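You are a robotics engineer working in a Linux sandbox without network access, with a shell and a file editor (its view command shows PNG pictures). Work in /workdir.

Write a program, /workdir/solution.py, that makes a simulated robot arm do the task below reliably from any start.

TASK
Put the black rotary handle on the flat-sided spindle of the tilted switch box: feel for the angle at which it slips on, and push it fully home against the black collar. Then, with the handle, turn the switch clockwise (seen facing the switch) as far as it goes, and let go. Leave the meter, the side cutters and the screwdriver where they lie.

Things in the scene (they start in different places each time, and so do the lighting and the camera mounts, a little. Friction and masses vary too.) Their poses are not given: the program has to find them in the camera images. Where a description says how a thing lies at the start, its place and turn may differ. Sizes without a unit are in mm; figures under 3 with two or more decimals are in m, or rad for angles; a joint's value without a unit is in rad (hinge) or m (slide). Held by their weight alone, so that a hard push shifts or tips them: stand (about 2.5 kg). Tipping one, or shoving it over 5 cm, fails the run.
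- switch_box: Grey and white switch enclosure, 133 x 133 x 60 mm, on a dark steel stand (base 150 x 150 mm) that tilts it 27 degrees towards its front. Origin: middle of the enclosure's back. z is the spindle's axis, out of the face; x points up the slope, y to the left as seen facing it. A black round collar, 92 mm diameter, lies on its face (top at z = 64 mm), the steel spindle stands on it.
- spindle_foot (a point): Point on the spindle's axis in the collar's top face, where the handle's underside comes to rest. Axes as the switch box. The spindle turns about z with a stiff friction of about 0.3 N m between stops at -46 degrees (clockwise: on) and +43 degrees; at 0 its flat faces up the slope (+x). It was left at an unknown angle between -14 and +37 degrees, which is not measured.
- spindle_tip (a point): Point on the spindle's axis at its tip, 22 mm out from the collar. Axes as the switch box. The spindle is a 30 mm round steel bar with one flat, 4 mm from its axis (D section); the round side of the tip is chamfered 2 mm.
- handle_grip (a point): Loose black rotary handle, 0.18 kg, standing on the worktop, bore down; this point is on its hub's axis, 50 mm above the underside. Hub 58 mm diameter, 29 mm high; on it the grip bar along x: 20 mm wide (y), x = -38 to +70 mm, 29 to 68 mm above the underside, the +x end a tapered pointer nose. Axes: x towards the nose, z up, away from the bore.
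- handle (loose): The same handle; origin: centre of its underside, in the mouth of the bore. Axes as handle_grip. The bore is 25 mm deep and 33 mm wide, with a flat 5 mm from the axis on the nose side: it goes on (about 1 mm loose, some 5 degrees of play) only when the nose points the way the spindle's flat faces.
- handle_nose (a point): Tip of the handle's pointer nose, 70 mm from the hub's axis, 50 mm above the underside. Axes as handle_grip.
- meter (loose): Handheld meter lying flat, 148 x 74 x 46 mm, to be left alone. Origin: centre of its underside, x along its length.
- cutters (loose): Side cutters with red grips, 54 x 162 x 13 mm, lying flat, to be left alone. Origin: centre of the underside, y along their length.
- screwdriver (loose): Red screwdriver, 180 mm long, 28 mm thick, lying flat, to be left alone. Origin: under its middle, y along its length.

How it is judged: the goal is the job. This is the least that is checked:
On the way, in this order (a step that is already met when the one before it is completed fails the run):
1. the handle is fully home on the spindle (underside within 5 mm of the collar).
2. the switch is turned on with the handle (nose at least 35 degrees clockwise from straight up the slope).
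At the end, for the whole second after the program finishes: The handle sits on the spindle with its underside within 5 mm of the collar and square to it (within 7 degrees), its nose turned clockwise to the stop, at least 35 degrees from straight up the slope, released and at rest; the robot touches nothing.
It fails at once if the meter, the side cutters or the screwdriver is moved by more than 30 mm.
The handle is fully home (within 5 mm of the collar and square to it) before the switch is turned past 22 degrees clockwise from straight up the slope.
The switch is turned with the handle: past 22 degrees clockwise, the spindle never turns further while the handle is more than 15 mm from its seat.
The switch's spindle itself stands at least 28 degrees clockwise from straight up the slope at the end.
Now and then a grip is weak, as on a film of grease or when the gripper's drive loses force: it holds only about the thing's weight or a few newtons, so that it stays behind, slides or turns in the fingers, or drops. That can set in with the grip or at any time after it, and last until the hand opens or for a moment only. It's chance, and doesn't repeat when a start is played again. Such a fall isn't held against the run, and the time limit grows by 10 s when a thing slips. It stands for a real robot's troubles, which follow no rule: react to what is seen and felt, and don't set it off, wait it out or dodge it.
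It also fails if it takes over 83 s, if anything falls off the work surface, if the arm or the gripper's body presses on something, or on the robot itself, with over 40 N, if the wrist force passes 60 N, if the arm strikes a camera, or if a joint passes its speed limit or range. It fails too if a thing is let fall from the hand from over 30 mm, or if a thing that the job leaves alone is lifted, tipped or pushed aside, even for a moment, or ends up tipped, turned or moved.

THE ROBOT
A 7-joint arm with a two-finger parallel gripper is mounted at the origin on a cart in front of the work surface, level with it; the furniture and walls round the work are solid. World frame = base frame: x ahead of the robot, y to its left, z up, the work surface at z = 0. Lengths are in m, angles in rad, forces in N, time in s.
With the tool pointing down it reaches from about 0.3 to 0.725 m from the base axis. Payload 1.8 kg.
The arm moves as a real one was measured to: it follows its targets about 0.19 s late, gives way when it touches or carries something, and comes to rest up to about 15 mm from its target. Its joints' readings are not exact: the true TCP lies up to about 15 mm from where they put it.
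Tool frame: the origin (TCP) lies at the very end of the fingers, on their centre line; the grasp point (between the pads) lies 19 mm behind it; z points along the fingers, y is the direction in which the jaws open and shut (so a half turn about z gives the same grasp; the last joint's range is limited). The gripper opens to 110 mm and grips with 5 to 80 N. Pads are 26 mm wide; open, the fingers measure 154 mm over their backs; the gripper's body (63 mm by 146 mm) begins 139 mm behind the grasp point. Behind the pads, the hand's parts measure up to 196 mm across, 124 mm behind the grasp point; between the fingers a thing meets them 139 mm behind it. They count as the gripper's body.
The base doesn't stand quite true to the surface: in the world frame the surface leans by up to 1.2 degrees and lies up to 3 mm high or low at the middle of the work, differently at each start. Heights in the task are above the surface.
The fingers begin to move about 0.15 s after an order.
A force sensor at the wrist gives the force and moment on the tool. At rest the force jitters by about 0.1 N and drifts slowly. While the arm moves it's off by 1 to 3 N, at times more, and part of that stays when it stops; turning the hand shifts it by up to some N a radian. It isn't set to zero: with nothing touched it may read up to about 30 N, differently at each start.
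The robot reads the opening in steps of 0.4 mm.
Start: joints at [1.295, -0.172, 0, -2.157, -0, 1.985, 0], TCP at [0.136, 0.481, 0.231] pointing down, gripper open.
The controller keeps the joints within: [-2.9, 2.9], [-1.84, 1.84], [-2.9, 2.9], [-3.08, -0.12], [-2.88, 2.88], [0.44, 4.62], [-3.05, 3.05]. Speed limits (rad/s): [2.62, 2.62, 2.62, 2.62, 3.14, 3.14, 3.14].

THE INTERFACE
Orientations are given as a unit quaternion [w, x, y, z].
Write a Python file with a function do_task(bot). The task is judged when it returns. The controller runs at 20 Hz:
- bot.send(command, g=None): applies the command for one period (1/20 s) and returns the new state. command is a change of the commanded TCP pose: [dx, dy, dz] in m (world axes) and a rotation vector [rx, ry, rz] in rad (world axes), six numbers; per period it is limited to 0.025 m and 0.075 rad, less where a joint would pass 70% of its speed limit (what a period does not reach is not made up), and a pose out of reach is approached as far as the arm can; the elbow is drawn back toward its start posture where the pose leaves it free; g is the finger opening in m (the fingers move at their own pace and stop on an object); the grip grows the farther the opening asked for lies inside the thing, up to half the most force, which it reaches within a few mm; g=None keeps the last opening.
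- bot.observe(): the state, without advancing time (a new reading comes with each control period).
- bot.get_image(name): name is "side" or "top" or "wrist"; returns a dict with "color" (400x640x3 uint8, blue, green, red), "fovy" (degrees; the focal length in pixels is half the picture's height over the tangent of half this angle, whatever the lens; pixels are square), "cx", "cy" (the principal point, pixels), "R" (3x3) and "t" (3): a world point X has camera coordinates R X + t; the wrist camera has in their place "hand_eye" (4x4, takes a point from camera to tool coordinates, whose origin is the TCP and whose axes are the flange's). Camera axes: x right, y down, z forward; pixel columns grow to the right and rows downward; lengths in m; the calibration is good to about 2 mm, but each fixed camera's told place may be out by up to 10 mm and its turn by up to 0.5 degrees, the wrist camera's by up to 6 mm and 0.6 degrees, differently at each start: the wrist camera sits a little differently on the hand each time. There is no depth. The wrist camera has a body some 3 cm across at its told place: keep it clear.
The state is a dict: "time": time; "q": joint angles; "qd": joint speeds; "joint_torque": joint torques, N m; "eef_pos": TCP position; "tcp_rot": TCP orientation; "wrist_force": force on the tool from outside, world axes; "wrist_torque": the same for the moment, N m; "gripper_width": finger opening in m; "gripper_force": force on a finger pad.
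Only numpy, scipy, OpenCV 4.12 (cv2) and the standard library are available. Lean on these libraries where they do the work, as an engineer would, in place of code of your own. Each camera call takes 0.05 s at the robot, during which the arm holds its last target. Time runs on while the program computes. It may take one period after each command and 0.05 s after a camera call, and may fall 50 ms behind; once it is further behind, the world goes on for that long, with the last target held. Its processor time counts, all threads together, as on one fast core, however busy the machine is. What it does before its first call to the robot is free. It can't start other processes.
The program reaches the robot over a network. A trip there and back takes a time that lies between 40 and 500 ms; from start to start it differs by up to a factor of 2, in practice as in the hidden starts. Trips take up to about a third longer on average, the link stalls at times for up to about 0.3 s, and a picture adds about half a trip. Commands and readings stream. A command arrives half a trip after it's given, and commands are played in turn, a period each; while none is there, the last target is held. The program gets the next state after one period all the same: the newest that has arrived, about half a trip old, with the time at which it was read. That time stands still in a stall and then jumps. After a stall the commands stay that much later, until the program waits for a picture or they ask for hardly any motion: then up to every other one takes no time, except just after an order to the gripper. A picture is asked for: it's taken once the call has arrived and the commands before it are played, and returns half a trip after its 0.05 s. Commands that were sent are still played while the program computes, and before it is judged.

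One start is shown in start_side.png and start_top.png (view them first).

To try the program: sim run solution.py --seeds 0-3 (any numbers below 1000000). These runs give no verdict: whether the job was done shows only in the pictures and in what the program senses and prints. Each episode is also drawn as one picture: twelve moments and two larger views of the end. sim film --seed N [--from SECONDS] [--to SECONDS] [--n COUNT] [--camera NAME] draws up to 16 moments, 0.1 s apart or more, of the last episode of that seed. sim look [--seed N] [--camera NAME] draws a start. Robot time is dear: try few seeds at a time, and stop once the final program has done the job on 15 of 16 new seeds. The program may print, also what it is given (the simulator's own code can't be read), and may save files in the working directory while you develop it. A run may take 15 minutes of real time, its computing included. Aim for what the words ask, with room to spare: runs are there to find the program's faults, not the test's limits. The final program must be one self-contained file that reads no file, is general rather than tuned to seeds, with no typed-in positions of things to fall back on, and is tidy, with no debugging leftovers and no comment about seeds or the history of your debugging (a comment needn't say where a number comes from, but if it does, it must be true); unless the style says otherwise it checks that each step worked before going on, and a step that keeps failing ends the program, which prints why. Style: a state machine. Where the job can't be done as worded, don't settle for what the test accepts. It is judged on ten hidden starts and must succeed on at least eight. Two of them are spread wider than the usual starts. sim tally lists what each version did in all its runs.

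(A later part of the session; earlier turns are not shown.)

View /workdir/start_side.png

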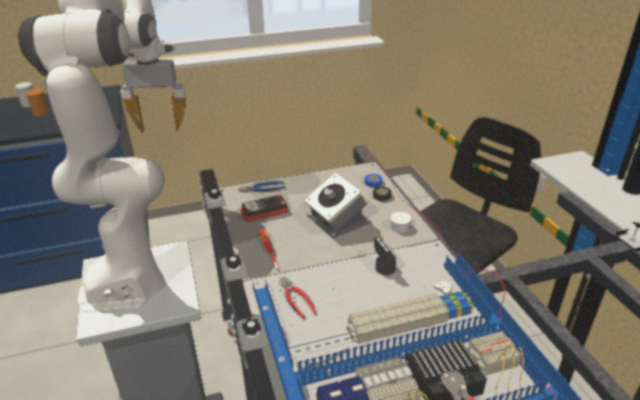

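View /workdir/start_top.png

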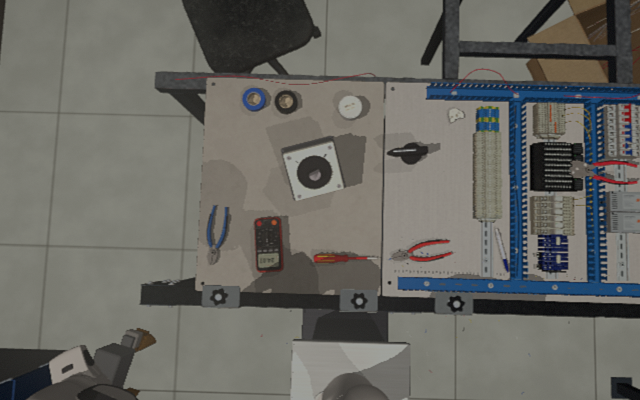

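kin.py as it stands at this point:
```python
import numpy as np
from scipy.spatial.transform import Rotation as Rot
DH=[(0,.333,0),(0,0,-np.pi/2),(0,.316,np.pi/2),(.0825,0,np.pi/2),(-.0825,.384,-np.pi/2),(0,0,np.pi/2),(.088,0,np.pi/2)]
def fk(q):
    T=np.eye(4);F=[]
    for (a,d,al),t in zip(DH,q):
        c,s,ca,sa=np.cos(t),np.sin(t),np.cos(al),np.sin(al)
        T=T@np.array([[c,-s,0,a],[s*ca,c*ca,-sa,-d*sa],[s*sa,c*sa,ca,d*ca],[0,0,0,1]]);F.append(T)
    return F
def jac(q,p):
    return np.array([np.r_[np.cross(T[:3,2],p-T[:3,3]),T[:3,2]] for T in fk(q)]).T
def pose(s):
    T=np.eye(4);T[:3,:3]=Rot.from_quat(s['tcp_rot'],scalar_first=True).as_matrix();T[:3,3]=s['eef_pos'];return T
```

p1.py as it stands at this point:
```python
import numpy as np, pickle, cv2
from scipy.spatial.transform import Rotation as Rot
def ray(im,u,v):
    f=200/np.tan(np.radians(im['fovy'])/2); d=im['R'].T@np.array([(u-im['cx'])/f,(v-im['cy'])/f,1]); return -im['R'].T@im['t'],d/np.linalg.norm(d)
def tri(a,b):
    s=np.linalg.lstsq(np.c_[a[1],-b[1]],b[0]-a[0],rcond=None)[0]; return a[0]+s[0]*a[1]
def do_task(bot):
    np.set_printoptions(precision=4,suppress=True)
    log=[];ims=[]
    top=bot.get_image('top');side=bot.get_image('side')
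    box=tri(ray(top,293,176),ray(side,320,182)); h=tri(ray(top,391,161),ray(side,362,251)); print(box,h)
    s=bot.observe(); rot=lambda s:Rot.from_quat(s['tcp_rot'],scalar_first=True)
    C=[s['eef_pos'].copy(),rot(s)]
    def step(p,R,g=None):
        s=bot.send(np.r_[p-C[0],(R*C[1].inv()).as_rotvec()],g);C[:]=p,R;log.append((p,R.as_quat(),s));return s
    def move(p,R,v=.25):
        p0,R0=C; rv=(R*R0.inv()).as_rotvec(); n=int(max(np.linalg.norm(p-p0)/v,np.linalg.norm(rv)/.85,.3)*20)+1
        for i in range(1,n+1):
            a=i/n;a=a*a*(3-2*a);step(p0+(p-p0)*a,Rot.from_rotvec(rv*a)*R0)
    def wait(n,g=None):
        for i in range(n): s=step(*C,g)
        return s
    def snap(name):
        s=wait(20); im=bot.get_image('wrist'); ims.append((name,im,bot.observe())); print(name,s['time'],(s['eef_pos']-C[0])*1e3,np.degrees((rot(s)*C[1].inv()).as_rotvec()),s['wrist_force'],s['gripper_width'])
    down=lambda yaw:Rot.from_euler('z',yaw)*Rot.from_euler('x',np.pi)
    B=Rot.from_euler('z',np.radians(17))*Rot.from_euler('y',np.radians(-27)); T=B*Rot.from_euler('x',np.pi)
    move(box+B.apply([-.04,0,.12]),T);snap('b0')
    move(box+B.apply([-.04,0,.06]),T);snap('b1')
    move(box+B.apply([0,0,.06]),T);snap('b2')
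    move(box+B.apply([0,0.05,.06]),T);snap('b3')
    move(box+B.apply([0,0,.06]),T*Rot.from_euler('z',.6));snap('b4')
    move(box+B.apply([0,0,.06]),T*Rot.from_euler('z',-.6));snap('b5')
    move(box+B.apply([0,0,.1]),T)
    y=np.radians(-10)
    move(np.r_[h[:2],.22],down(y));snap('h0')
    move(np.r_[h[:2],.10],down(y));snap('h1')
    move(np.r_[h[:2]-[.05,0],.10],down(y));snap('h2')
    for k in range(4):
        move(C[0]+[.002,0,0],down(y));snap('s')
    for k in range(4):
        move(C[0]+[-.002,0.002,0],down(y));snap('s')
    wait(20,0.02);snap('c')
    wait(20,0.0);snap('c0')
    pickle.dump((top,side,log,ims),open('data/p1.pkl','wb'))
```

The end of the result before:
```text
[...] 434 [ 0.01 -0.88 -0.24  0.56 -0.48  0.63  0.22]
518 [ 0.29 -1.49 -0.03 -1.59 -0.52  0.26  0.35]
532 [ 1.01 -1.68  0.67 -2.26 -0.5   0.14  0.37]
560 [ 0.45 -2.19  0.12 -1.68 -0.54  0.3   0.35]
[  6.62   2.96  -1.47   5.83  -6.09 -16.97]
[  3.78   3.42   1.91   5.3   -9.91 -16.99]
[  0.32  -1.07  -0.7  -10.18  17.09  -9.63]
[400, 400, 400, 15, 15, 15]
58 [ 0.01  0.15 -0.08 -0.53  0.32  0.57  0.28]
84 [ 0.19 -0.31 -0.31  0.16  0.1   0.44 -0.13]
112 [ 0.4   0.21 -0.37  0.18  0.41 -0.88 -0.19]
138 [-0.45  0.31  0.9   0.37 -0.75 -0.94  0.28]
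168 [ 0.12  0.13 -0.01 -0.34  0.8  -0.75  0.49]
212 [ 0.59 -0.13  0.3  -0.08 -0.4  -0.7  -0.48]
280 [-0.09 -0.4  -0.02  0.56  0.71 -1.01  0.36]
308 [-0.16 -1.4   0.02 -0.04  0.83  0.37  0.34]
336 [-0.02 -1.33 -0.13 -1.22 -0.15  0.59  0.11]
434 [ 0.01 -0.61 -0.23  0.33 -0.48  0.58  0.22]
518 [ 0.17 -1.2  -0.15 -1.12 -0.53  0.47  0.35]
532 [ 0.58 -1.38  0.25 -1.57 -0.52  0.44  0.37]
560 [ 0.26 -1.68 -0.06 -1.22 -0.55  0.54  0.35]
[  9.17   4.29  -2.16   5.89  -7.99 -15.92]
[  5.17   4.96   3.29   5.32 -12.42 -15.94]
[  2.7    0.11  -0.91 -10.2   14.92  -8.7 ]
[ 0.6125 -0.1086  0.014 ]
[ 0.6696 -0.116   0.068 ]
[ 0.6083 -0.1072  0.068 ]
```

```bash
cd /workdir; (cat kin.py; cat <<'E'
import pickle
def do_task(bot):
    np.set_printoptions(precision=2,suppress=True)
    log=[];ims=[]
    box=np.array([0.5605,0.1698,0.0817]);h=np.array([.6125,-.1086,0])
    s=bot.observe(); rot=lambda s:Rot.from_quat(s['tcp_rot'],scalar_first=True)
    C=[s['eef_pos'].copy(),rot(s)];S=list(C);D=[0,1,'']
    def step(p,R,g=None):
        s=bot.observe();J=jac(s['q'],s['eef_pos']);Jf=jac(s['q'],(pose(s)@[0,0,-.2413,1])[:3])
        K=Jf.T@np.diag([400]*3+[15]*3)@Jf+np.diag([40,30,50,25,35,25,10])
        d=J@np.linalg.solve(K,[.8,1.4,.8,1.2,-.6,.7,.4])*D[0]*(1 if (len(log)//D[1])%2 else -1)
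        pp,RR=p+d[:3],Rot.from_rotvec(d[3:])*R
        s=bot.send(np.r_[pp-S[0],(RR*S[1].inv()).as_rotvec()],g);C[:]=p,R;S[:]=pp,RR;log.append((p,R.as_quat(),s,tuple(D),d));return s
    def move(p,R,v=.25):
        p0,R0=C; rv=(R*R0.inv()).as_rotvec(); n=int(max(np.linalg.norm(p-p0)/v,np.linalg.norm(rv)/.85,.3)*20)+1
        for i in range(1,n+1):
            a=i/n;a=a*a*(3-2*a);step(p0+(p-p0)*a,Rot.from_rotvec(rv*a)*R0)
    def wait(n,g=None):
        for i in range(n): s=step(*C,g)
        return s
    def snap(name):
        s=wait(14); im=bot.get_image('wrist'); ims.append((name,im,bot.observe())); print(name,s['time'],(s['eef_pos']-C[0])*1e3,np.degrees((rot(s)*C[1].inv()).as_rotvec()),s['wrist_force'],s['wrist_torque'],s['gripper_width'],s['gripper_force'])
    down=lambda yaw:Rot.from_euler('z',yaw)*Rot.from_euler('x',np.pi)
    B=Rot.from_euler('z',np.radians(17))*Rot.from_euler('y',np.radians(-27)); T=B*Rot.from_euler('x',np.pi)
    y=np.radians(-8.2)
    move(h+[-.03,.13,.2],down(y+1.));snap('h')
    move(h+[-.03,-.15,.11],down(y+1.));snap('h')
    move(h+[.04,0,.11],down(y));snap('h')
    move(h+[-.02,0,.09],down(y));snap('h')
    move(h+[.004,0,.034],down(y),.08);snap('g0')
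    wait(25,0.);snap('g1')
    move(h+[.004,0,.15],down(y));snap('lift')
    c=C[0].copy()
    for a,per in ((0,1),(1,1),(1.6,1),(1,2),(1.5,2)):
        D[:]=a,per,'circ'
        for i in range(100):
            t=i/80*2*np.pi; step(c+.003*np.array([np.sin(t),1-np.cos(t),0]),C[1])
        D[2]='';move(c,C[1])
    D[0]=0
    move(h+[0,0,.22],down(y))
    move(box+B.apply([0,0,.13]),T);snap('b')
    move(box+B.apply([0,0,.085]),T);snap('b')
    pickle.dump((log,ims),open('data/p2.pkl','wb'))
E
) > p2.py; sim run p2.py --seeds 1
python3 -c "
from kin import *
import cv2,numpy as np,pickle
np.set_printoptions(precision=2,suppress=True,linewidth=200)
l,ims=pickle.load(open('data/p2.pkl','rb'))
I=[i[1]['color'] for i in ims]
cv2.imwrite('m.png',np.vstack([np.hstack([I[0],I[1]]),np.hstack([I[4],I[5]]),np.hstack([I[6],I[8]])]))
for key in sorted({x[3] for x in l if x[3][2]}):
    L=[x for x in l if x[3]==key]
    e=np.array([x[2]['eef_pos']-L[0][0] for x in L])*1e3;c=np.array([x[0]-L[0][0] for x in L])*1e3
    r=np.array([(Rot.from_quat(x[2]['tcp_rot'],scalar_first=True)*Rot.from_quat(x[1]).inv()).as_rotvec() for x in L])*57.3
    E=e[20:]-c[14:-6]
    print(key,L[0][4]*1e3,'mean',E.mean(0),'std',E.std(0),'rot',r[20:].mean(0),r[20:].std(0),'ripple',np.diff(e,2,axis=0).std(0),'F',np.array([x[2]['wrist_force'] for x in L]).std(0),L[-1][2]['time']-L[0][2]['time'])
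"
```

View /workdir/m.png

```text
seed 1: ran (45.77 s)
  peaks (forces smoothed over 0.04 s; joint_speed as a share of its limit): {'wrist_N': 4.68, 'joint_speed': 0.49}
  printed:
    h 3.275 [ 2.92 -2.5  -1.76] [-0.76 -0.93 -0.19] [-0.81 -6.73 -2.71] [-0.06  0.09 -0.09] 0.1104 0.0
    h 5.3417 [-2.7   3.87 -0.43] [ 0.1   0.45 -0.02] [-0.88 -6.77 -2.74] [-0.09  0.05 -0.09] 0.1104 0.0
    h 7.3917 [ 3.35  1.76 -0.74] [ 0.41 -1.15  0.63] [-5.12 -5.75 -2.75] [-0.03  0.09 -0.13] 0.1104 0.0
    h 8.6 [ 4.91  1.58 -1.41] [0.69 0.69 0.49] [-4.98 -5.4  -2.6 ] [-0.03  0.01 -0.11] 0.1104 0.0
    g0 10.2667 [-3.07  2.8   0.9 ] [0.64 0.3  0.52] [-4.75 -5.63 -2.71] [-0.04  0.03 -0.12] 0.1104 0.0
    g1 12.3833 [-2.71  2.1   1.13] [0.55 0.3  0.5 ] [-5.28 -5.65 -1.68] [-0.12  0.22 -0.12] 0.0184 39.53340422142446
    lift 13.7417 [ 6.01  1.78 -2.61] [ 0.57 -0.65  0.61] [-4.8  -5.63 -4.77] [-0.04  0.12 -0.11] 0.0184 39.5323316625354
    b 42.85 [ 0.01 -1.3  -8.36] [-0.68  1.64 -0.5 ] [-4.61 -7.24 -5.8 ] [-0.33  1.27 -0.12] 0.0184 39.53406076671854
    b 44.2833 [-5.08 -3.59 -8.08] [-0.33  1.23  0.15] [-4.67 -6.79 -6.04] [-0.34  1.29 -0.12] 0.0184 39.534103176263216
seed 1 drawn, picture: /workdir/pics/film_3_1.png
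1 run
(0, 1, 'circ') [-0.  0.  0.  0.  0.  0.] mean [ 5.71  2.01 -3.87] std [1.91 0.32 0.53] rot [ 0.59 -0.51  0.43] [0.02 0.07 0.18] ripple [0.02 0.07 0.02] F [0.08 0.12 0.09] 4.950000000000001
(1, 1, 'circ') [ 11.34  -1.79  -2.47 -14.98  -9.07 -10.22] mean [ 3.62  0.8  -5.28] std [1.69 0.21 0.41] rot [ 0.26 -0.05  0.07] [0.03 0.09 0.17] ripple [0.08 0.1  0.03] F [0.54 0.3  0.14] 4.949999999999999
(1, 2, 'circ') [-11.48   1.53   2.5   13.71   9.58  10.  ] mean [ 7.92 -2.11 -6.24] std [1.18 0.42 0.38] rot [-0.11  0.12  0.12] [0.09 0.11 0.03] ripple [0.55 0.2  0.07] F [0.68 0.36 0.16] 4.941600000000001
(1.5, 2, 'circ') [-17.25   2.35   3.72  20.9   14.8   15.09] mean [ 7.77 -2.3  -6.41] std [1.77 0.72 0.2 ] rot [-0.09  0.16  0.07] [0.02 0.05 0.1 ] ripple [0.57 0.34 0.05] F [0.54 0.54 0.16] 4.949999999999996
(1.6, 1, 'circ') [-18.3    2.55   3.98  22.57  15.07  16.13] mean [ 2.92 -1.43 -5.09] std [2.15 0.89 0.16] rot [-0.02  0.11  0.02] [0.06 0.02 0.03] ripple [0.13 0.1  0.02] F [0.58 0.5  0.13] 4.958300000000001
```

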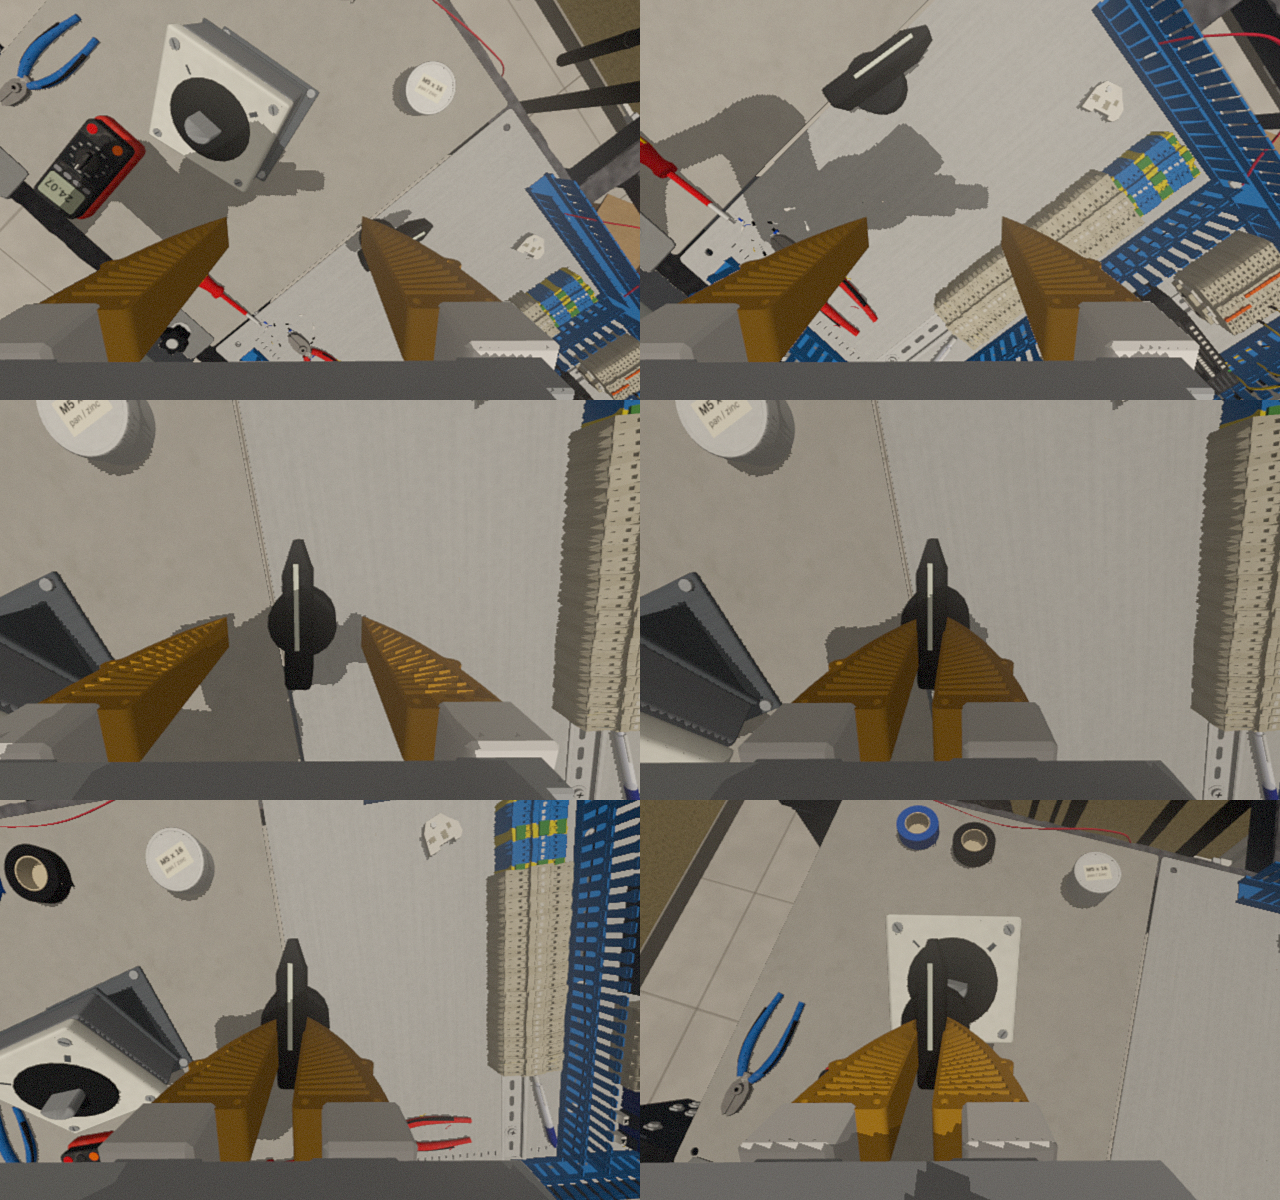

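```bash
cd /workdir; cat > plot.py <<'E'
import cv2,numpy as np
def plot(rows,fn='m.png',W=1500,H=190,t=None):
    out=[]
    for name,Y in rows:
        Y=np.array(Y,float).reshape(len(Y),-1);im=np.full((H,W,3),255,np.uint8);lo,hi=Y.min(),Y.max()+1e-9
        tt=np.arange(len(Y)) if t is None else np.array(t)
        st=10**np.floor(np.log10((hi-lo)/2));st*=1 if (hi-lo)/st<10 else 2
        for g in np.arange(np.ceil(lo/st)*st,hi,st):
            y=int(H-8-(g-lo)/(hi-lo)*(H-16));cv2.line(im,(40,y),(W,y),(220,220,220));cv2.putText(im,'%g'%round(g,4),(0,y+4),0,.4,(0,0,0))
        X=lambda a:40+(a-tt[0])/(tt[-1]-tt[0])*(W-45)
        if t is not None:
            for g in range(int(tt[0])+1,int(tt[-1])+1): cv2.line(im,(int(X(g)),0),(int(X(g)),H),(235,235,235));cv2.putText(im,str(g),(int(X(g)),H-2),0,.35,(0,0,0))
        for y,c in zip(Y.T,[(0,0,255),(0,150,0),(255,0,0),(0,0,0),(200,0,200),(0,170,220),(170,170,0)]):
            cv2.polylines(im,[np.c_[X(tt),H-8-(y-lo)/(hi-lo)*(H-16)].astype(np.int32)],False,c,1,cv2.LINE_AA)
        cv2.putText(im,name,(60,14),0,.5,(0,0,0));im[-1]=0;out.append(im)
    cv2.imwrite(fn,np.vstack(out))
E
python3 -c "
from kin import *
from plot import *
import pickle
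l,ims=pickle.load(open('data/p2.pkl','rb'))
L=[x for x in l if x[3][2]]
e=np.array([x[2]['eef_pos']-L[0][0] for x in L])*1e3;c=np.array([x[0]-L[0][0] for x in L])*1e3
q=np.array([x[2]['q'] for x in L]);q=(q-q[0])*1e3
plot([(n,np.c_[c[:,i],e[:,i]]) for i,n in enumerate('xyz')]+[('q246',q[:,1::2]),('q1357',q[:,::2])])
"
```

View /workdir/m.png

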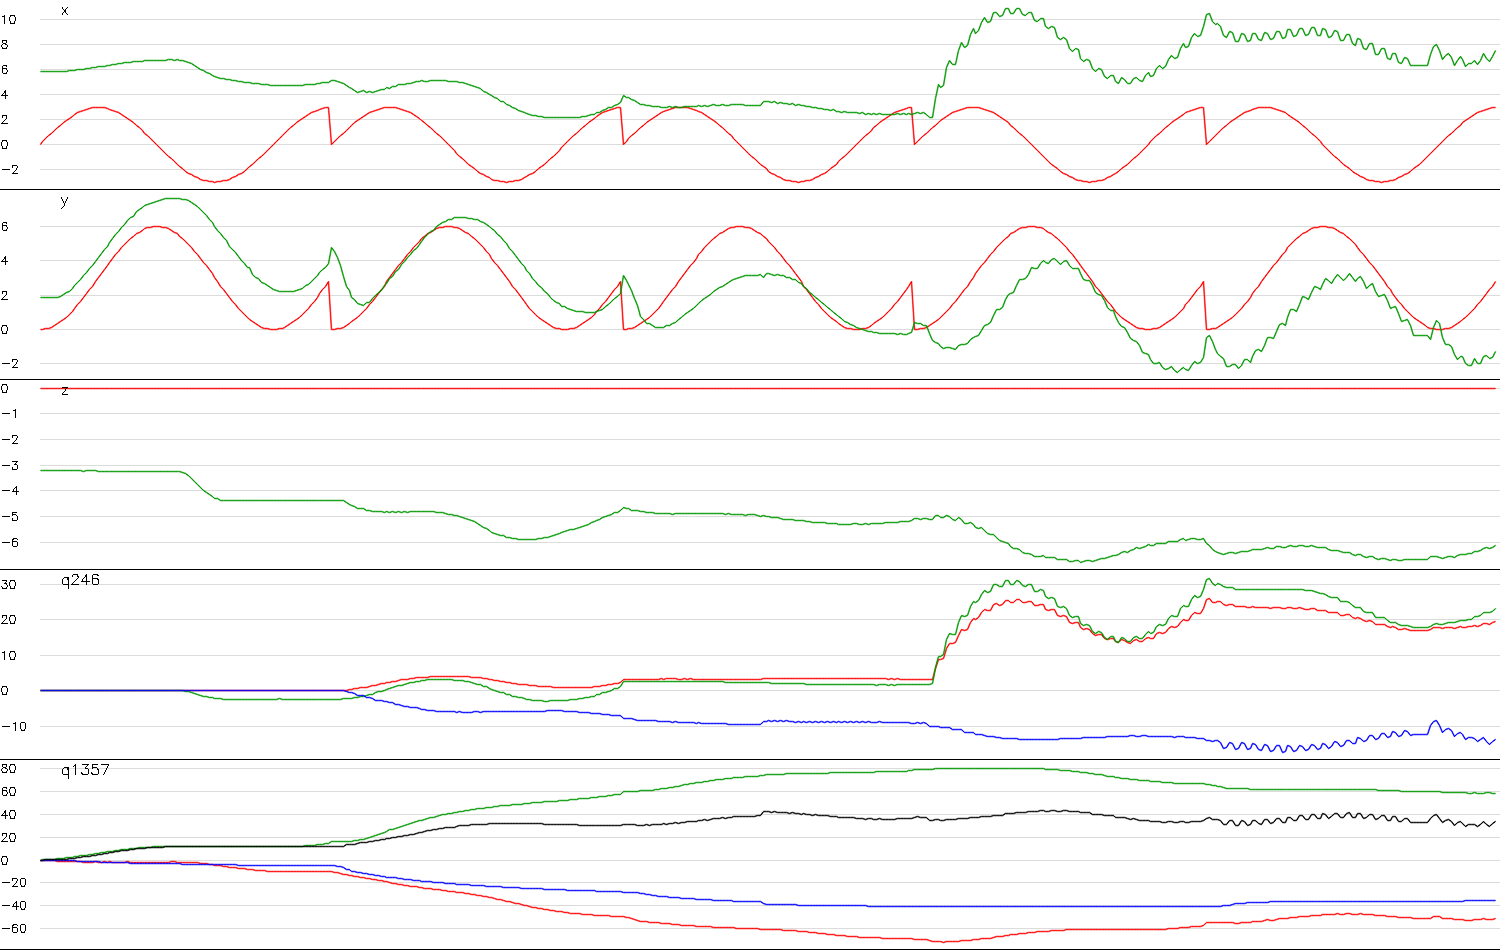

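```bash
cd /workdir; cat > vis.py <<'E'
import cv2
import numpy as np
from scipy.ndimage import map_coordinates
from scipy.optimize import least_squares
from scipy.spatial.transform import Rotation

MM = 1e-3
DEG = np.pi / 180


# ---------------------------------------------------------------- geometry

def pose(p=(0, 0, 0), r=(0, 0, 0)):
    """4x4 pose from a position and a rotation vector."""
    T = np.eye(4)
    T[:3, :3] = Rotation.from_rotvec(r).as_matrix()
    T[:3, 3] = p
    return T


inv = np.linalg.inv


def rotvec(T):
    return Rotation.from_matrix(T[:3, :3]).as_rotvec()


def carry(T, points):
    return np.asarray(points) @ T[:3, :3].T + T[:3, 3]


def disc(radius, z, x=0., y=0., n=48):
    a = np.linspace(0, 2 * np.pi, n, endpoint=False)
    return np.c_[x + radius * np.cos(a), y + radius * np.sin(a), np.full(n, z)] * MM


def mirrored(*corners):
    return np.array([(x, side * y, z) for x, y, z in corners for side in (1, -1)]) * MM

BLACK, STEEL, GROUND, WHITE = 40, 120, 150, 200

class View:
    """A picture with the pose and lens of its camera."""

    def __init__(self, image, tcp):
        colour = image["color"]
        self.grey = cv2.cvtColor(colour, cv2.COLOR_BGR2GRAY).astype(np.float32)
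        self.smooth = cv2.GaussianBlur(self.grey, (0, 0), 0.6)
        self.focal = colour.shape[0] / 2 / np.tan(image["fovy"] * DEG / 2)
        self.centre = np.array([image["cx"], image["cy"]])
        if "hand_eye" in image:
            self.from_world = inv(tcp @ image["hand_eye"])
        else:
            self.from_world = np.r_[np.c_[image["R"], image["t"]], [[0, 0, 0, 1]]]
        hsv = cv2.cvtColor(cv2.blur(colour, (3, 3)), cv2.COLOR_BGR2HSV)
        orange = cv2.inRange(hsv, (8, 150, 25), (30, 255, 255))
        self.fingers = cv2.morphologyEx(orange, cv2.MORPH_OPEN, np.ones((3, 3), np.uint8))

    def project(self, T, points):
        c = carry(self.from_world @ T, points)
        return c[..., :2] / c[..., 2:] * self.focal + self.centre

    def on_plane(self, pixel, point, normal):
        camera = inv(self.from_world)
        ray = camera[:3, :3] @ np.r_[(pixel - self.centre) / self.focal, 1]
        return camera[:3, 3] + ray * ((point - camera[:3, 3]) @ normal) / (ray @ normal)

    def draw(self, model, T, ground=0):
        canvas = np.full(self.grey.shape, ground, np.uint8)
        for corners, shade in model:
            hull = cv2.convexHull(np.round(self.project(T, corners) * 16).astype(np.int32))
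            cv2.fillConvexPoly(canvas, hull, shade, shift=4)
        return canvas

    def outline(self, model, T, hidden):
        points, normals = [], []
        for corners, _ in model:
            uv = self.project(T, corners)
            ring = cv2.convexHull(uv.astype(np.float32), returnPoints=False).ravel()
            ring = np.r_[ring, ring[0]]
            sides = np.diff(uv[ring], axis=0)
            lengths = np.linalg.norm(sides, axis=1)
            arc = np.r_[0, np.cumsum(lengths)]
            at = np.arange(0.5, arc[-1], 1.)
            side = np.searchsorted(arc, at) - 1
            points.append(np.column_stack([np.interp(at, arc, c) for c in corners[ring].T]))
            normals.append(sides[side, ::-1] * (1, -1) / lengths[side, None])
        points, normals = np.vstack(points), np.vstack(normals)
        uv = self.project(T, points)
        drawn = self.draw(model, T, GROUND)
        brighter = np.sign(sample(drawn, uv + 2 * normals, 0) - sample(drawn, uv - 2 * normals, 0))
        keep = (brighter != 0) & (sample(hidden, uv, 0) == 0)
        return points[keep], (normals * brighter[:, None])[keep]

    def edges(self, uv, normals, reach):
        steps = np.arange(-reach - 1.5, reach + 1.6, 0.5)
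        profile = sample(self.smooth, uv[:, None] + steps[:, None] * normals[:, None], 1)
        rise = profile[:, 4:] - profile[:, :-4]
        contrast = rise / (profile[:, 4:] + profile[:, :-4] + 10)
        steps = steps[3:-3]
        peak = (rise[:, 1:-1] >= rise[:, :-2]) & (rise[:, 1:-1] > rise[:, 2:])
        merit = peak * contrast[:, 1:-1] * (1 - 0.4 * np.abs(steps) / reach)
        found = np.flatnonzero(merit.max(axis=1) > 0.04)
        k = merit[found].argmax(axis=1)
        a, b, c = (rise[found, k + i] for i in range(3))
        offset = steps[k] + 0.25 * (a - c) / (a - 2 * b + c)
        return found, uv[found] + offset[:, None] * normals[found]

    def fit(self, model, T, slack, avoid=(), reaches=(5, 3, 1.5, 1.5)):
        hidden = self.fingers.copy()
        for other in avoid:
            hidden |= self.draw(*other)
        hidden = cv2.dilate(hidden, np.ones((7, 7), np.uint8))
        slack = np.r_[slack, 0.2]
        x = np.zeros(7)

        def placed(x):
            return T @ pose(x[:3] * slack[:3], x[3:6] * slack[3:6])

        def misses(x):
            gap = self.project(placed(x), points[found]) - seen
            return np.sum(gap * normals[found], axis=1) + x[6] * slack[6]

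        def residuals(x):
            m = misses(x)
            return np.r_[np.sign(m) * np.sqrt(np.log1p((m / 0.5) ** 2)), x]

        for reach in reaches:
            points, normals = self.outline(model, placed(x), hidden)
            found, seen = self.edges(self.project(placed(x), points), normals, reach)
            if len(found) < 20:
                return T, 0.
            x = least_squares(residuals, x, max_nfev=15, ftol=1e-4).x
        self.dbg=(points[found],normals[found],seen,misses(x),x[6]*slack[6])
        return placed(x), np.sum(np.abs(misses(x)) < 0.8) / len(points)


def sample(image, uv, order):
    return map_coordinates(image, [uv[..., 1], uv[..., 0]], output=float, order=order, mode="nearest")
E
cat > cal.py <<'E'
from vis import *
import pickle,kin
np.set_printoptions(precision=2,suppress=True,linewidth=200)
_,_,_,A=pickle.load(open('data/p1.pkl','rb'));_,B=pickle.load(open('data/p2.pkl','rb'))
V=lambda r:View(r[1],kin.pose(r[2]))
def hm(p):
    rb,rt,zt,xb,xt,w,wt,wn,zn0,zn1,s0,s1,sw,xr,xrt,xn=p
    return [(np.r_[disc(rb,0),disc(rt,zt)],BLACK),(mirrored((xr,w,29),(xrt,wt,68),(xb,w,29),(xt,wt,68),(xn,wn,zn0),(xn,wn,zn1)),BLACK),(mirrored((s0,sw,68.3),(s1,sw,68.3)),WHITE)]
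p0=np.array([29,28,29,45,45,10,10,3,35,62,-4,58,2,-38,-38,70.]);ps=np.array([.05,2,3,5,5,.5,1,1,5,5,5,5,1,.3,2,.3])
def bm(p):
    h,zf,s,r,rc=p
    return [(mirrored((h,h,zf),(-h,h,zf)),WHITE)]+[(disc(r,-3.5,a*s,b*s,16),STEEL) for a in (1,-1) for b in (1,-1)]+[(np.r_[disc(rc,-4),disc(rc,0)],BLACK)]
def calib(mk,p0,ps,recs,Ts,fn):
    vs=[V(r) for r in recs];p=p0.copy();T0=[T.copy() for T in Ts]
    for it in range(5):
        rows=[];rhs=[]
        for i,v in enumerate(vs):
            Tp=T0[i].copy();Tp[:3,3]=Ts[i][:3,3]
            Ts[i],q=v.fit(mk(p),Tp,[.01]*3+[1*DEG,1*DEG,5*DEG],reaches=(10,6,3,1.5) if it==0 else (3,2,1.5))
            P,N,S,m,b=v.dbg
            if it==4: print(recs[i][0],Ts[i][:3,3]*1e3,rotvec(inv(T0[i])@Ts[i])/DEG,round(q,2),'rms',m.std().round(2),'bias',b.round(2),'tool',(inv(kin.pose(recs[i][2]))@Ts[i])[:3,3]*1e3)
            C=np.vstack([c for c,_ in mk(p)]);prs=[];o=0
            for c,_ in mk(p):
                r=cv2.convexHull(v.project(Ts[i],c).astype(np.float32),returnPoints=False).ravel()+o;prs+=list(zip(r,np.roll(r,-1)));o+=len(c)
            a,bb=np.array(prs).T;d=C[bb]-C[a];t=np.clip(((P[:,None]-C[a])*d).sum(2)/(d*d).sum(1),0,1);k=np.linalg.norm(C[a]+t[...,None]*d-P[:,None],axis=2).argmin(1);t=t[np.arange(len(P)),k][:,None]
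            def f(x):
                C=np.vstack([c for c,_ in mk(p+x[7:])]);return ((v.project(Ts[i]@pose(x[:3]*MM,x[3:6]*DEG),C[a[k]]*(1-t)+C[bb[k]]*t)-S)*N).sum(1)+b+x[6]
            n=7+len(p);r=f(np.zeros(n));J=np.array([(f(e*1e-3)-r)*1e3 for e in np.eye(n)]).T;w=2/np.sqrt(1+(r/.4)**2)
            R=np.zeros((len(r)+3,7*len(vs)+len(p)));R[:-3,7*i:7*i+7]=J[:,:7]*w[:,None];R[:-3,-len(p):]=J[:,7:]*w[:,None]
            R[-3,7*i+3]=R[-2,7*i+4]=1;R[-1,7*i+6]=30;rows.append(R);rhs.append(np.r_[-r*w,-rotvec(inv(T0[i])@Ts[i])[:2]/DEG,-30*b])
        R=np.zeros((len(p),rows[0].shape[1]));R[:,-len(p):]=np.diag(1/ps)
        p=p+np.linalg.lstsq(np.vstack(rows+[R]),np.concatenate(rhs+[(p0-p)/ps]),rcond=None)[0][-len(p):]
    print(p);out=[]
    for r,v,T in zip(recs,vs,Ts):
        uv=v.project(T,v.outline(mk(p),T,v.fingers)[0]);c=np.round((uv.max(0)+uv.min(0))/2)
        im=cv2.resize(cv2.getRectSubPix(r[1]['color'],(161,161),tuple(c)),None,fx=3,fy=3,interpolation=cv2.INTER_CUBIC)
        for u in np.round((uv-c+80)*3+1).astype(int): cv2.circle(im,tuple(map(int,u)),0,(0,0,255))
        out.append(im)
    while len(out)%4: out.append(out[0]*0)
    cv2.imwrite(fn,np.vstack([np.hstack(out[i:i+4]) for i in range(0,len(out),4)]))
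H=pose([.6125,-.1086,0],[0,0,-8.2*DEG])
recs=[A[i] for i in (0,2,4,6,7,8)]+[B[i] for i in (1,2,3,4,5,6)];Ts=[H.copy() for r in recs];Ts[-1]=kin.pose(B[6][2])@inv(kin.pose(B[5][2]))@H
calib(hm,p0,ps,recs,Ts,'m.png')
Bx=pose(r=[0,0,17*DEG])@pose(r=[0,-27*DEG,0]);Bx[:3,3]=V(A[1]).on_plane(np.array([310.5,150.5]),np.array([0,0,.085]),np.array([0,0,1]))
recs=A[:6]+[B[0]];calib(bm,np.array([66.5,-4.5,55,5.5,46]),np.array([1,2,2,1,.01]),recs,[Bx.copy() for r in recs],'m2.png')
E
python3 cal.py
```

View /workdir/m.png

View /workdir/m2.png

```text
b0 [ 618.85 -103.99    5.45] [-0.78 -0.94 -0.02] 0.84 rms 0.53 bias -0.25 tool [-16.2  275.56 180.33]
b2 [ 619.51 -103.51    4.44] [-0.67 -1.51  0.48] 0.76 rms 0.59 bias -0.28 tool [-60.19 278.25 118.13]
b4 [ 621.62 -101.61    5.6 ] [-0.49 -0.55  0.39] 0.72 rms 0.65 bias -0.08 tool [100.16 262.27 118.64]
h0 [ 614.73 -111.82    5.82] [-0.96 -0.09 -0.19] 0.96 rms 0.31 bias -0.05 tool [  2.62  10.12 211.56]
h1 [ 614.37 -108.95    3.92] [-0.99  0.1   0.25] 0.94 rms 0.35 bias 0.06 tool [11.13  8.5  92.8 ]
h2 [ 615.39 -108.39    5.26] [-0.87 -0.54  0.14] 0.95 rms 0.3 bias 0.02 tool [59.18  4.24 92.41]
h [ 608.37 -114.21    1.34] [-0.9   0.24  0.12] 0.83 rms 0.54 bias -0.11 tool [124.21 -69.72 108.58]
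h [ 612.42 -110.      2.6 ] [-1.16  0.69  0.2 ] 0.96 rms 0.3 bias 0.08 tool [-44.67  10.03 105.59]
h [ 613.7  -109.05    3.56] [-0.96  0.1   0.32] 0.97 rms 0.29 bias -0.0 tool [17.72  0.55 84.37]
g0 [ 613.32 -107.62    3.64] [-0.89  0.47  0.44] 0.96 rms 0.29 bias 0.11 tool [ 0.41  2.2  31.17]
g1 [ 615.44 -102.38    4.41] [ 0.23  0.22 -0.78] 0.98 rms 0.22 bias 0.05 tool [ 1.28 -4.04 30.73]
lift [ 624.51 -102.53  115.92] [ 0.28  0.19 -0.79] 0.97 rms 0.23 bias 0.04 tool [ 1.31 -4.13 30.93]
[ 29.03  29.05  26.41  47.55  48.46   9.85   9.26   2.44  34.73  60.56  -4.98  56.02   1.75 -37.11 -36.19  70.92]
b0 [568.71 161.16 106.34] [-1.1   0.15 -1.02] 0.99 rms 0.3 bias 0.06 tool [ 57.34   8.41 101.45]
b1 [567.6  162.73 106.48] [-0.88 -0.12 -0.73] 0.97 rms 0.31 bias 0.08 tool [57.89  8.09 38.95]
b2 [567.92 161.63 105.82] [-1.08  0.96 -0.71] 0.95 rms 0.28 bias 0.02 tool [11.48  9.54 41.36]
b3 [568.24 161.99 106.53] [-1.11  0.67 -0.83] 0.96 rms 0.31 bias -0.03 tool [12.9  61.4  40.59]
b4 [570.   163.9  107.54] [-0.73  0.43 -0.68] 0.96 rms 0.3 bias -0.02 tool [14.32 -2.45 40.45]
b5 [567.25 157.75 105.28] [-0.82  0.48 -0.74] 0.93 rms 0.34 bias -0.05 tool [ 0.03 16.67 39.62]
h [565.1  179.51  53.02] [ 0.87 -1.13 -1.9 ] 0.33 rms 0.42 bias -0.07 tool [ 107.17 -123.7   142.85]
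[66.94 -8.23 54.64  5.48 46.  ]
```

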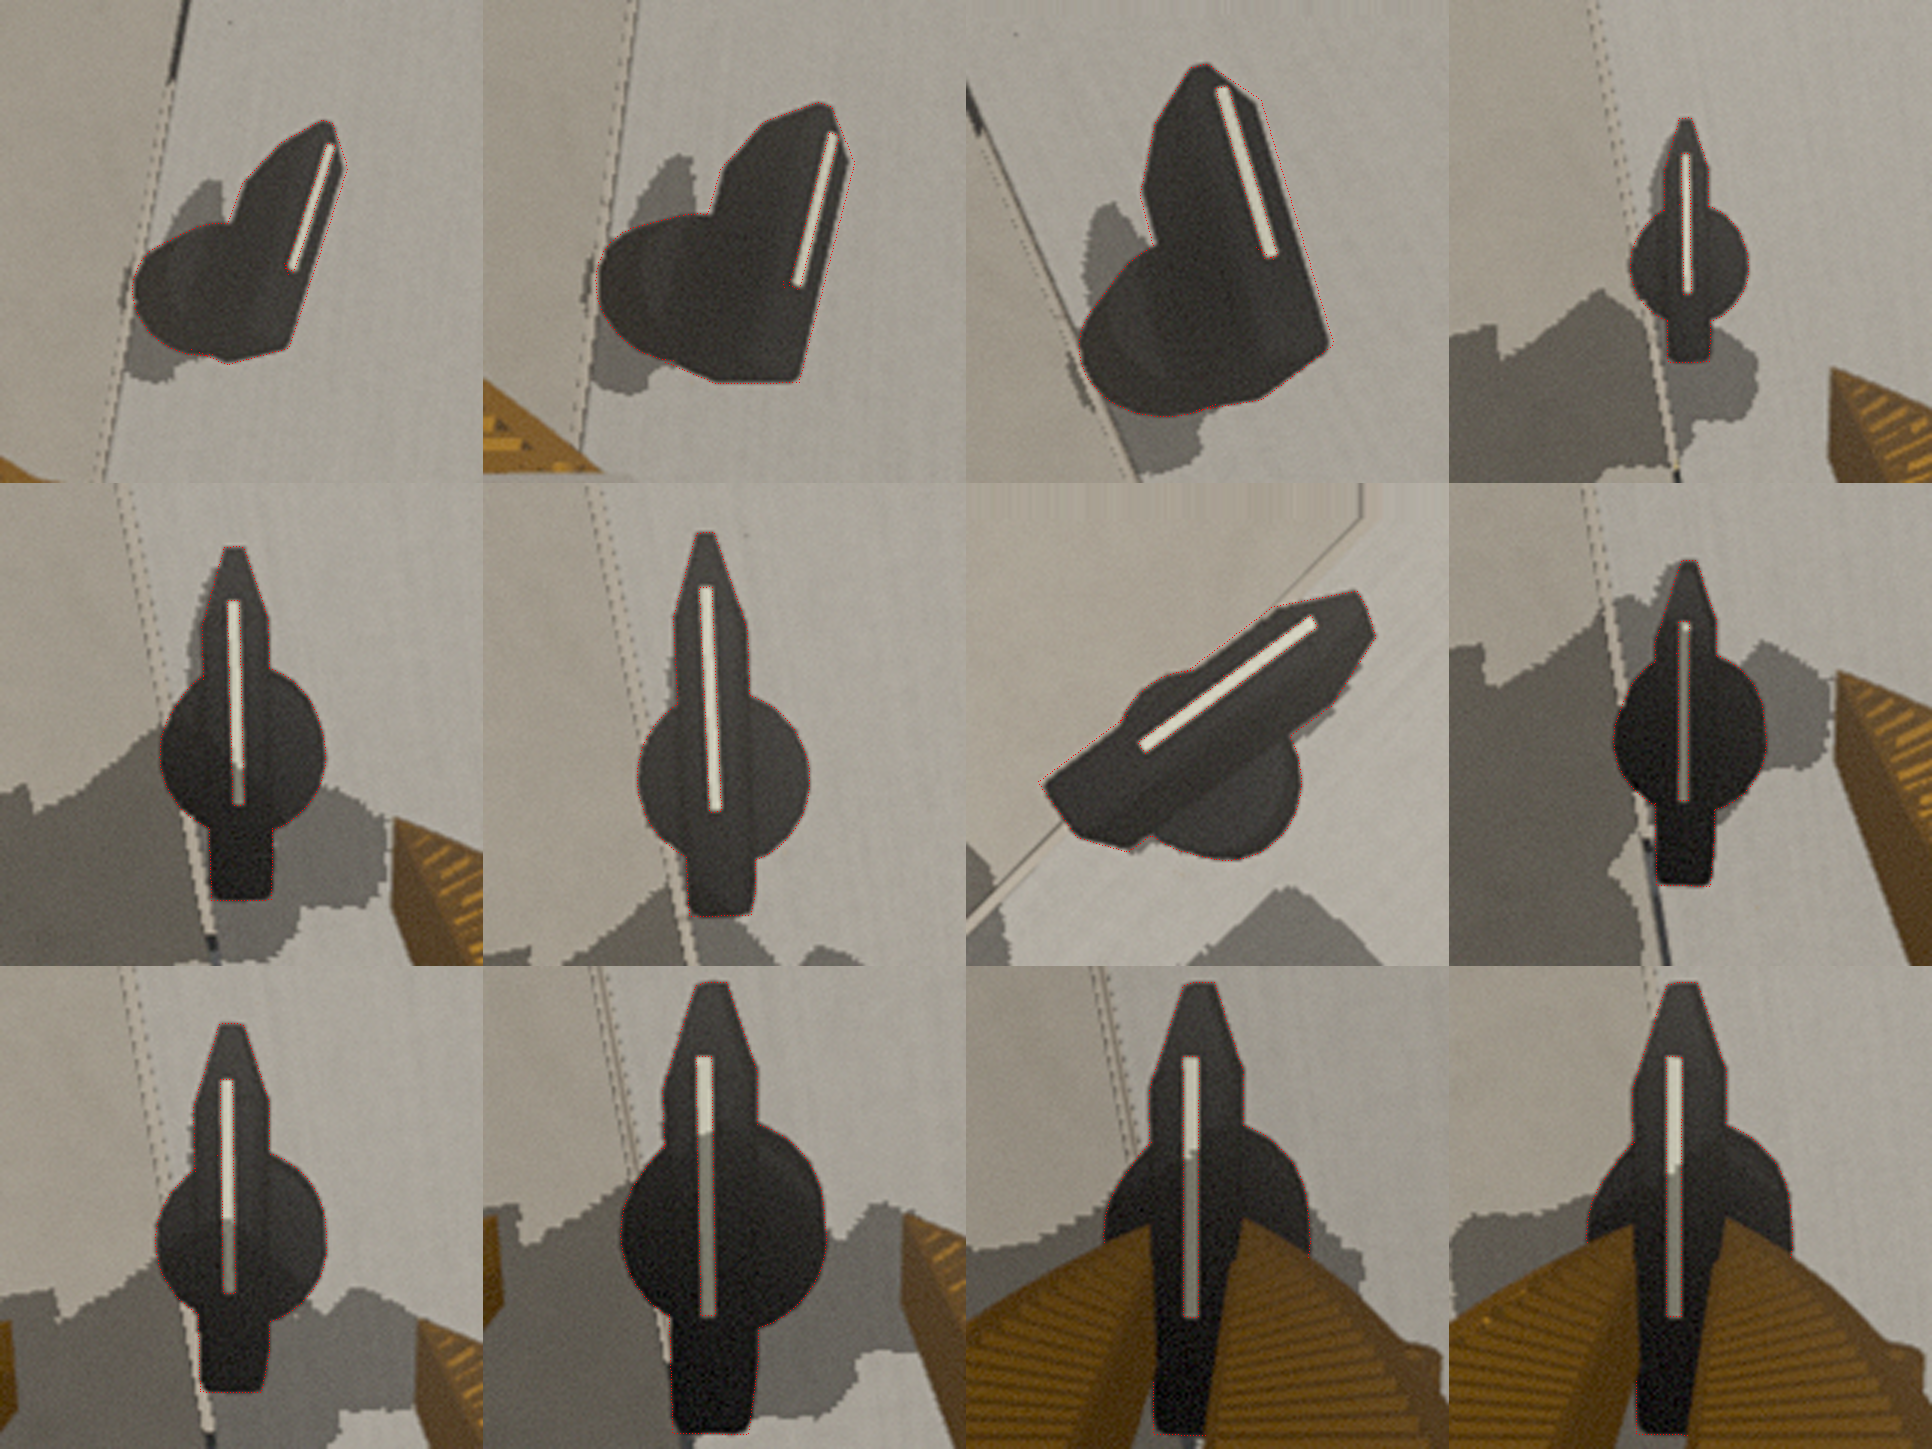

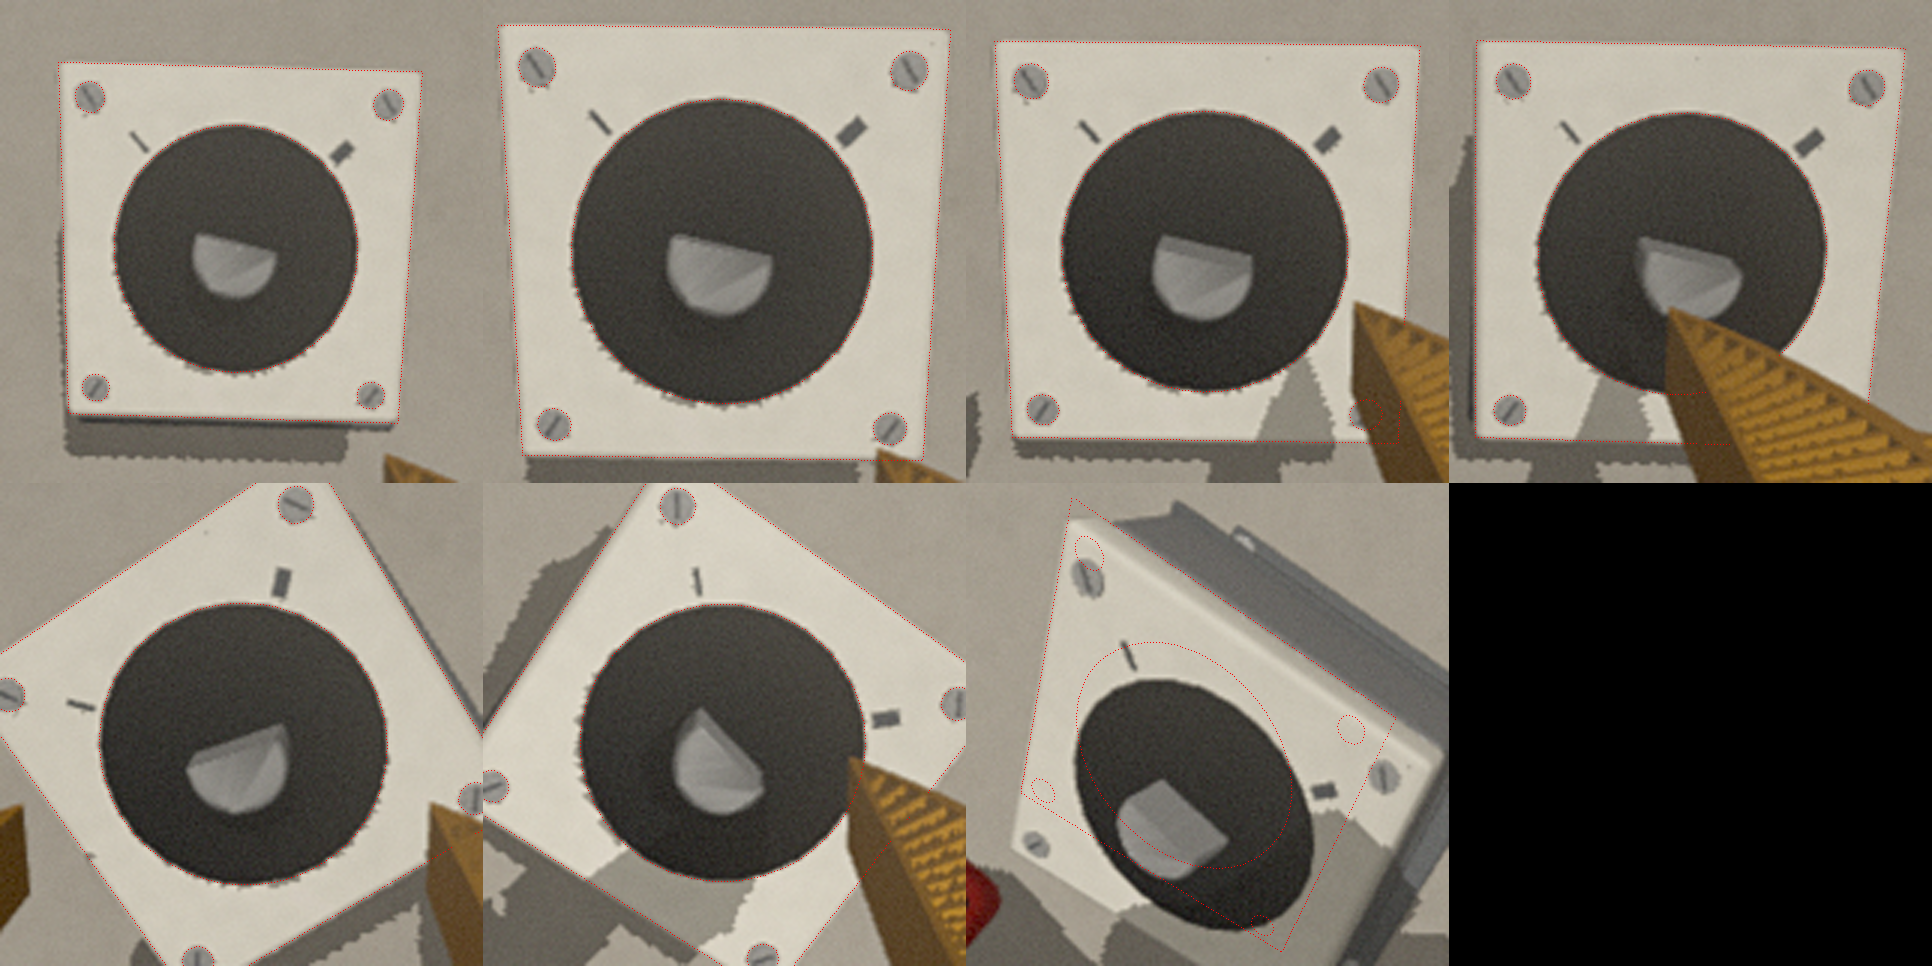

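```bash
cd /workdir; sed -i 's/recs=A\[:6\]+\[B\[0\]\]/recs=A[:6]/; s/0,0,.085/0,0,.105/' cal.py
for k in -0.03 -0.06 ; do echo k=$k; python3 -c "
import vis,numpy as np
def pr(self,T,points):
    c=vis.carry(self.from_world@T,points);n=c[...,:2]/c[...,2:]
    return n*(1+$k*(n*n).sum(-1,keepdims=True))*self.focal+self.centre
vis.View.project=pr
exec(open('cal.py').read())"; done
```

```text
k=-0.03
b0 [ 615.99 -101.82   14.14] [-0.1  -0.68 -0.64] 0.94 rms 0.44 bias -0.3 tool [-14.19 272.72 171.59]
b2 [ 617.   -101.63   13.04] [ 0.66 -1.05  0.09] 0.92 rms 0.43 bias -0.31 tool [-57.79 275.73 109.67]
b4 [ 618.96 -100.16   15.62] [ 0.59 -0.92 -0.31] 0.93 rms 0.46 bias -0.3 tool [101.35 258.96 108.78]
h0 [ 614.82 -111.84    6.43] [-0.96 -0.09 -0.17] 0.96 rms 0.31 bias -0.03 tool [  2.72  10.13 210.95]
h1 [ 614.5  -108.97    4.34] [-0.99  0.03  0.26] 0.93 rms 0.35 bias 0.08 tool [11.26  8.5  92.39]
h2 [ 615.59 -108.47    6.61] [-0.87 -0.53  0.16] 0.95 rms 0.31 bias 0.03 tool [59.37  4.28 91.05]
h [ 608.85 -114.11    4.85] [-0.79  0.15  0.2 ] 0.91 rms 0.43 bias -0.09 tool [124.61 -69.45 105.07]
h [ 612.66 -110.05    3.39] [-1.16  0.55  0.2 ] 0.98 rms 0.29 bias 0.1 tool [-44.42  10.04 104.8 ]
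h [ 613.85 -109.08    4.06] [-0.94  0.04  0.33] 0.97 rms 0.29 bias 0.02 tool [17.86  0.55 83.88]
g0 [ 613.55 -107.66    4.26] [-0.87  0.29  0.4 ] 0.96 rms 0.27 bias 0.12 tool [ 0.64  2.2  30.56]
g1 [ 615.62 -102.4     5.18] [ 0.29  0.13 -0.81] 0.99 rms 0.22 bias 0.07 tool [ 1.45 -4.06 29.96]
lift [ 624.68 -102.55  116.7 ] [ 0.34  0.1  -0.82] 0.99 rms 0.23 bias 0.06 tool [ 1.48 -4.14 30.16]
[ 29.01  28.93  26.92  47.6   48.72   9.83   9.12   2.43  35.07  61.55  -4.84  56.1    1.76 -36.91 -36.09  70.88]
b0 [568.56 161.16 107.15] [-1.19 -0.08 -1.01] 0.98 rms 0.33 bias 0.06 tool [ 57.57   8.38 100.66]
b1 [567.43 162.7  107.3 ] [-0.86 -0.45 -0.73] 0.96 rms 0.36 bias 0.06 tool [58.1   8.07 38.15]
b2 [567.85 161.61 106.07] [-1.02  0.9  -0.7 ] 0.95 rms 0.28 bias 0.02 tool [11.53  9.53 41.1 ]
b3 [568.01 161.92 107.19] [-1.51  0.47 -0.76] 0.94 rms 0.35 bias -0.02 tool [12.99 61.4  39.9 ]
b4 [569.93 163.87 107.83] [-0.65  0.29 -0.68] 0.96 rms 0.31 bias -0.02 tool [14.38 -2.48 40.16]
b5 [567.19 157.74 105.48] [-0.86  0.55 -0.73] 0.93 rms 0.34 bias -0.05 tool [ 0.06 16.68 39.41]
[67.02 -8.21 54.73  5.51 46.  ]
k=-0.06
b0 [612.43 -98.65  24.78] [ 0.46 -0.17 -1.71] 0.94 rms 0.39 bias -0.38 tool [-11.63 268.73 160.93]
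b2 [ 621.89 -115.29   -3.05] [-2.86 -0.01 -1.11] 0.4 rms 0.45 bias 0.21 tool [-64.7  290.22 124.21]
b4 [ 625.3  -113.9    -3.23] [-2.64 -0.57 -1.48] 0.4 rms 0.54 bias 0.24 tool [103.62 275.27 126.47]
h0 [ 615.03 -111.87    8.29] [-0.95  0.12 -0.19] 0.95 rms 0.3 bias -0.05 tool [  2.97  10.14 209.1 ]
h1 [ 614.65 -109.      5.54] [-0.97  0.27  0.26] 0.95 rms 0.34 bias 0.06 tool [11.4   8.52 91.18]
h2 [ 615.74 -108.55    8.66] [-0.84 -0.24  0.14] 0.96 rms 0.29 bias 0.01 tool [59.5   4.32 89.  ]
h [ 609.2  -114.43    8.55] [-1.01  0.38  0.46] 0.83 rms 0.54 bias -0.15 tool [124.6  -69.01 101.36]
h [ 613.1  -110.11    5.1 ] [-1.1   0.69  0.2 ] 0.98 rms 0.28 bias 0.06 tool [-43.94  10.03 103.11]
h [ 614.02 -109.12    5.33] [-0.88  0.24  0.31] 0.97 rms 0.29 bias -0.01 tool [18.03  0.56 82.6 ]
g0 [ 613.82 -107.72    5.51] [-0.81  0.46  0.38] 0.98 rms 0.26 bias 0.07 tool [ 0.9  2.2 29.3]
g1 [ 615.85 -102.46    6.24] [ 0.35  0.27 -0.83] 0.99 rms 0.2 bias 0.05 tool [ 1.69 -4.03 28.9 ]
lift [ 624.89 -102.61  117.83] [ 0.41  0.27 -0.84] 0.99 rms 0.19 bias 0.04 tool [ 1.71 -4.12 29.04]
[ 28.99  28.83  26.63  47.54  48.4    9.85   9.24   2.31  34.3   62.62  -5.06  55.77   1.73 -38.02 -35.95  70.6 ]
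b0 [568.42 161.15 107.95] [-1.31 -0.3  -0.98] 0.97 rms 0.38 bias 0.06 tool [57.79  8.34 99.88]
b1 [567.27 162.68 108.09] [-0.89 -0.77 -0.72] 0.95 rms 0.4 bias 0.05 tool [58.31  8.05 37.37]
b2 [567.79 161.6  106.3 ] [-0.96  0.84 -0.69] 0.95 rms 0.28 bias 0.02 tool [11.59  9.53 40.87]
b3 [567.78 161.86 107.86] [-1.91  0.25 -0.7 ] 0.94 rms 0.37 bias -0.02 tool [13.1  61.39 39.2 ]
b4 [569.85 163.84 108.15] [-0.61  0.15 -0.68] 0.96 rms 0.31 bias -0.02 tool [14.45 -2.51 39.85]
b5 [567.11 157.74 105.7 ] [-0.89  0.57 -0.73] 0.93 rms 0.34 bias -0.06 tool [ 0.1  16.68 39.18]
[67.09 -8.13 54.83  5.54 46.  ]
```

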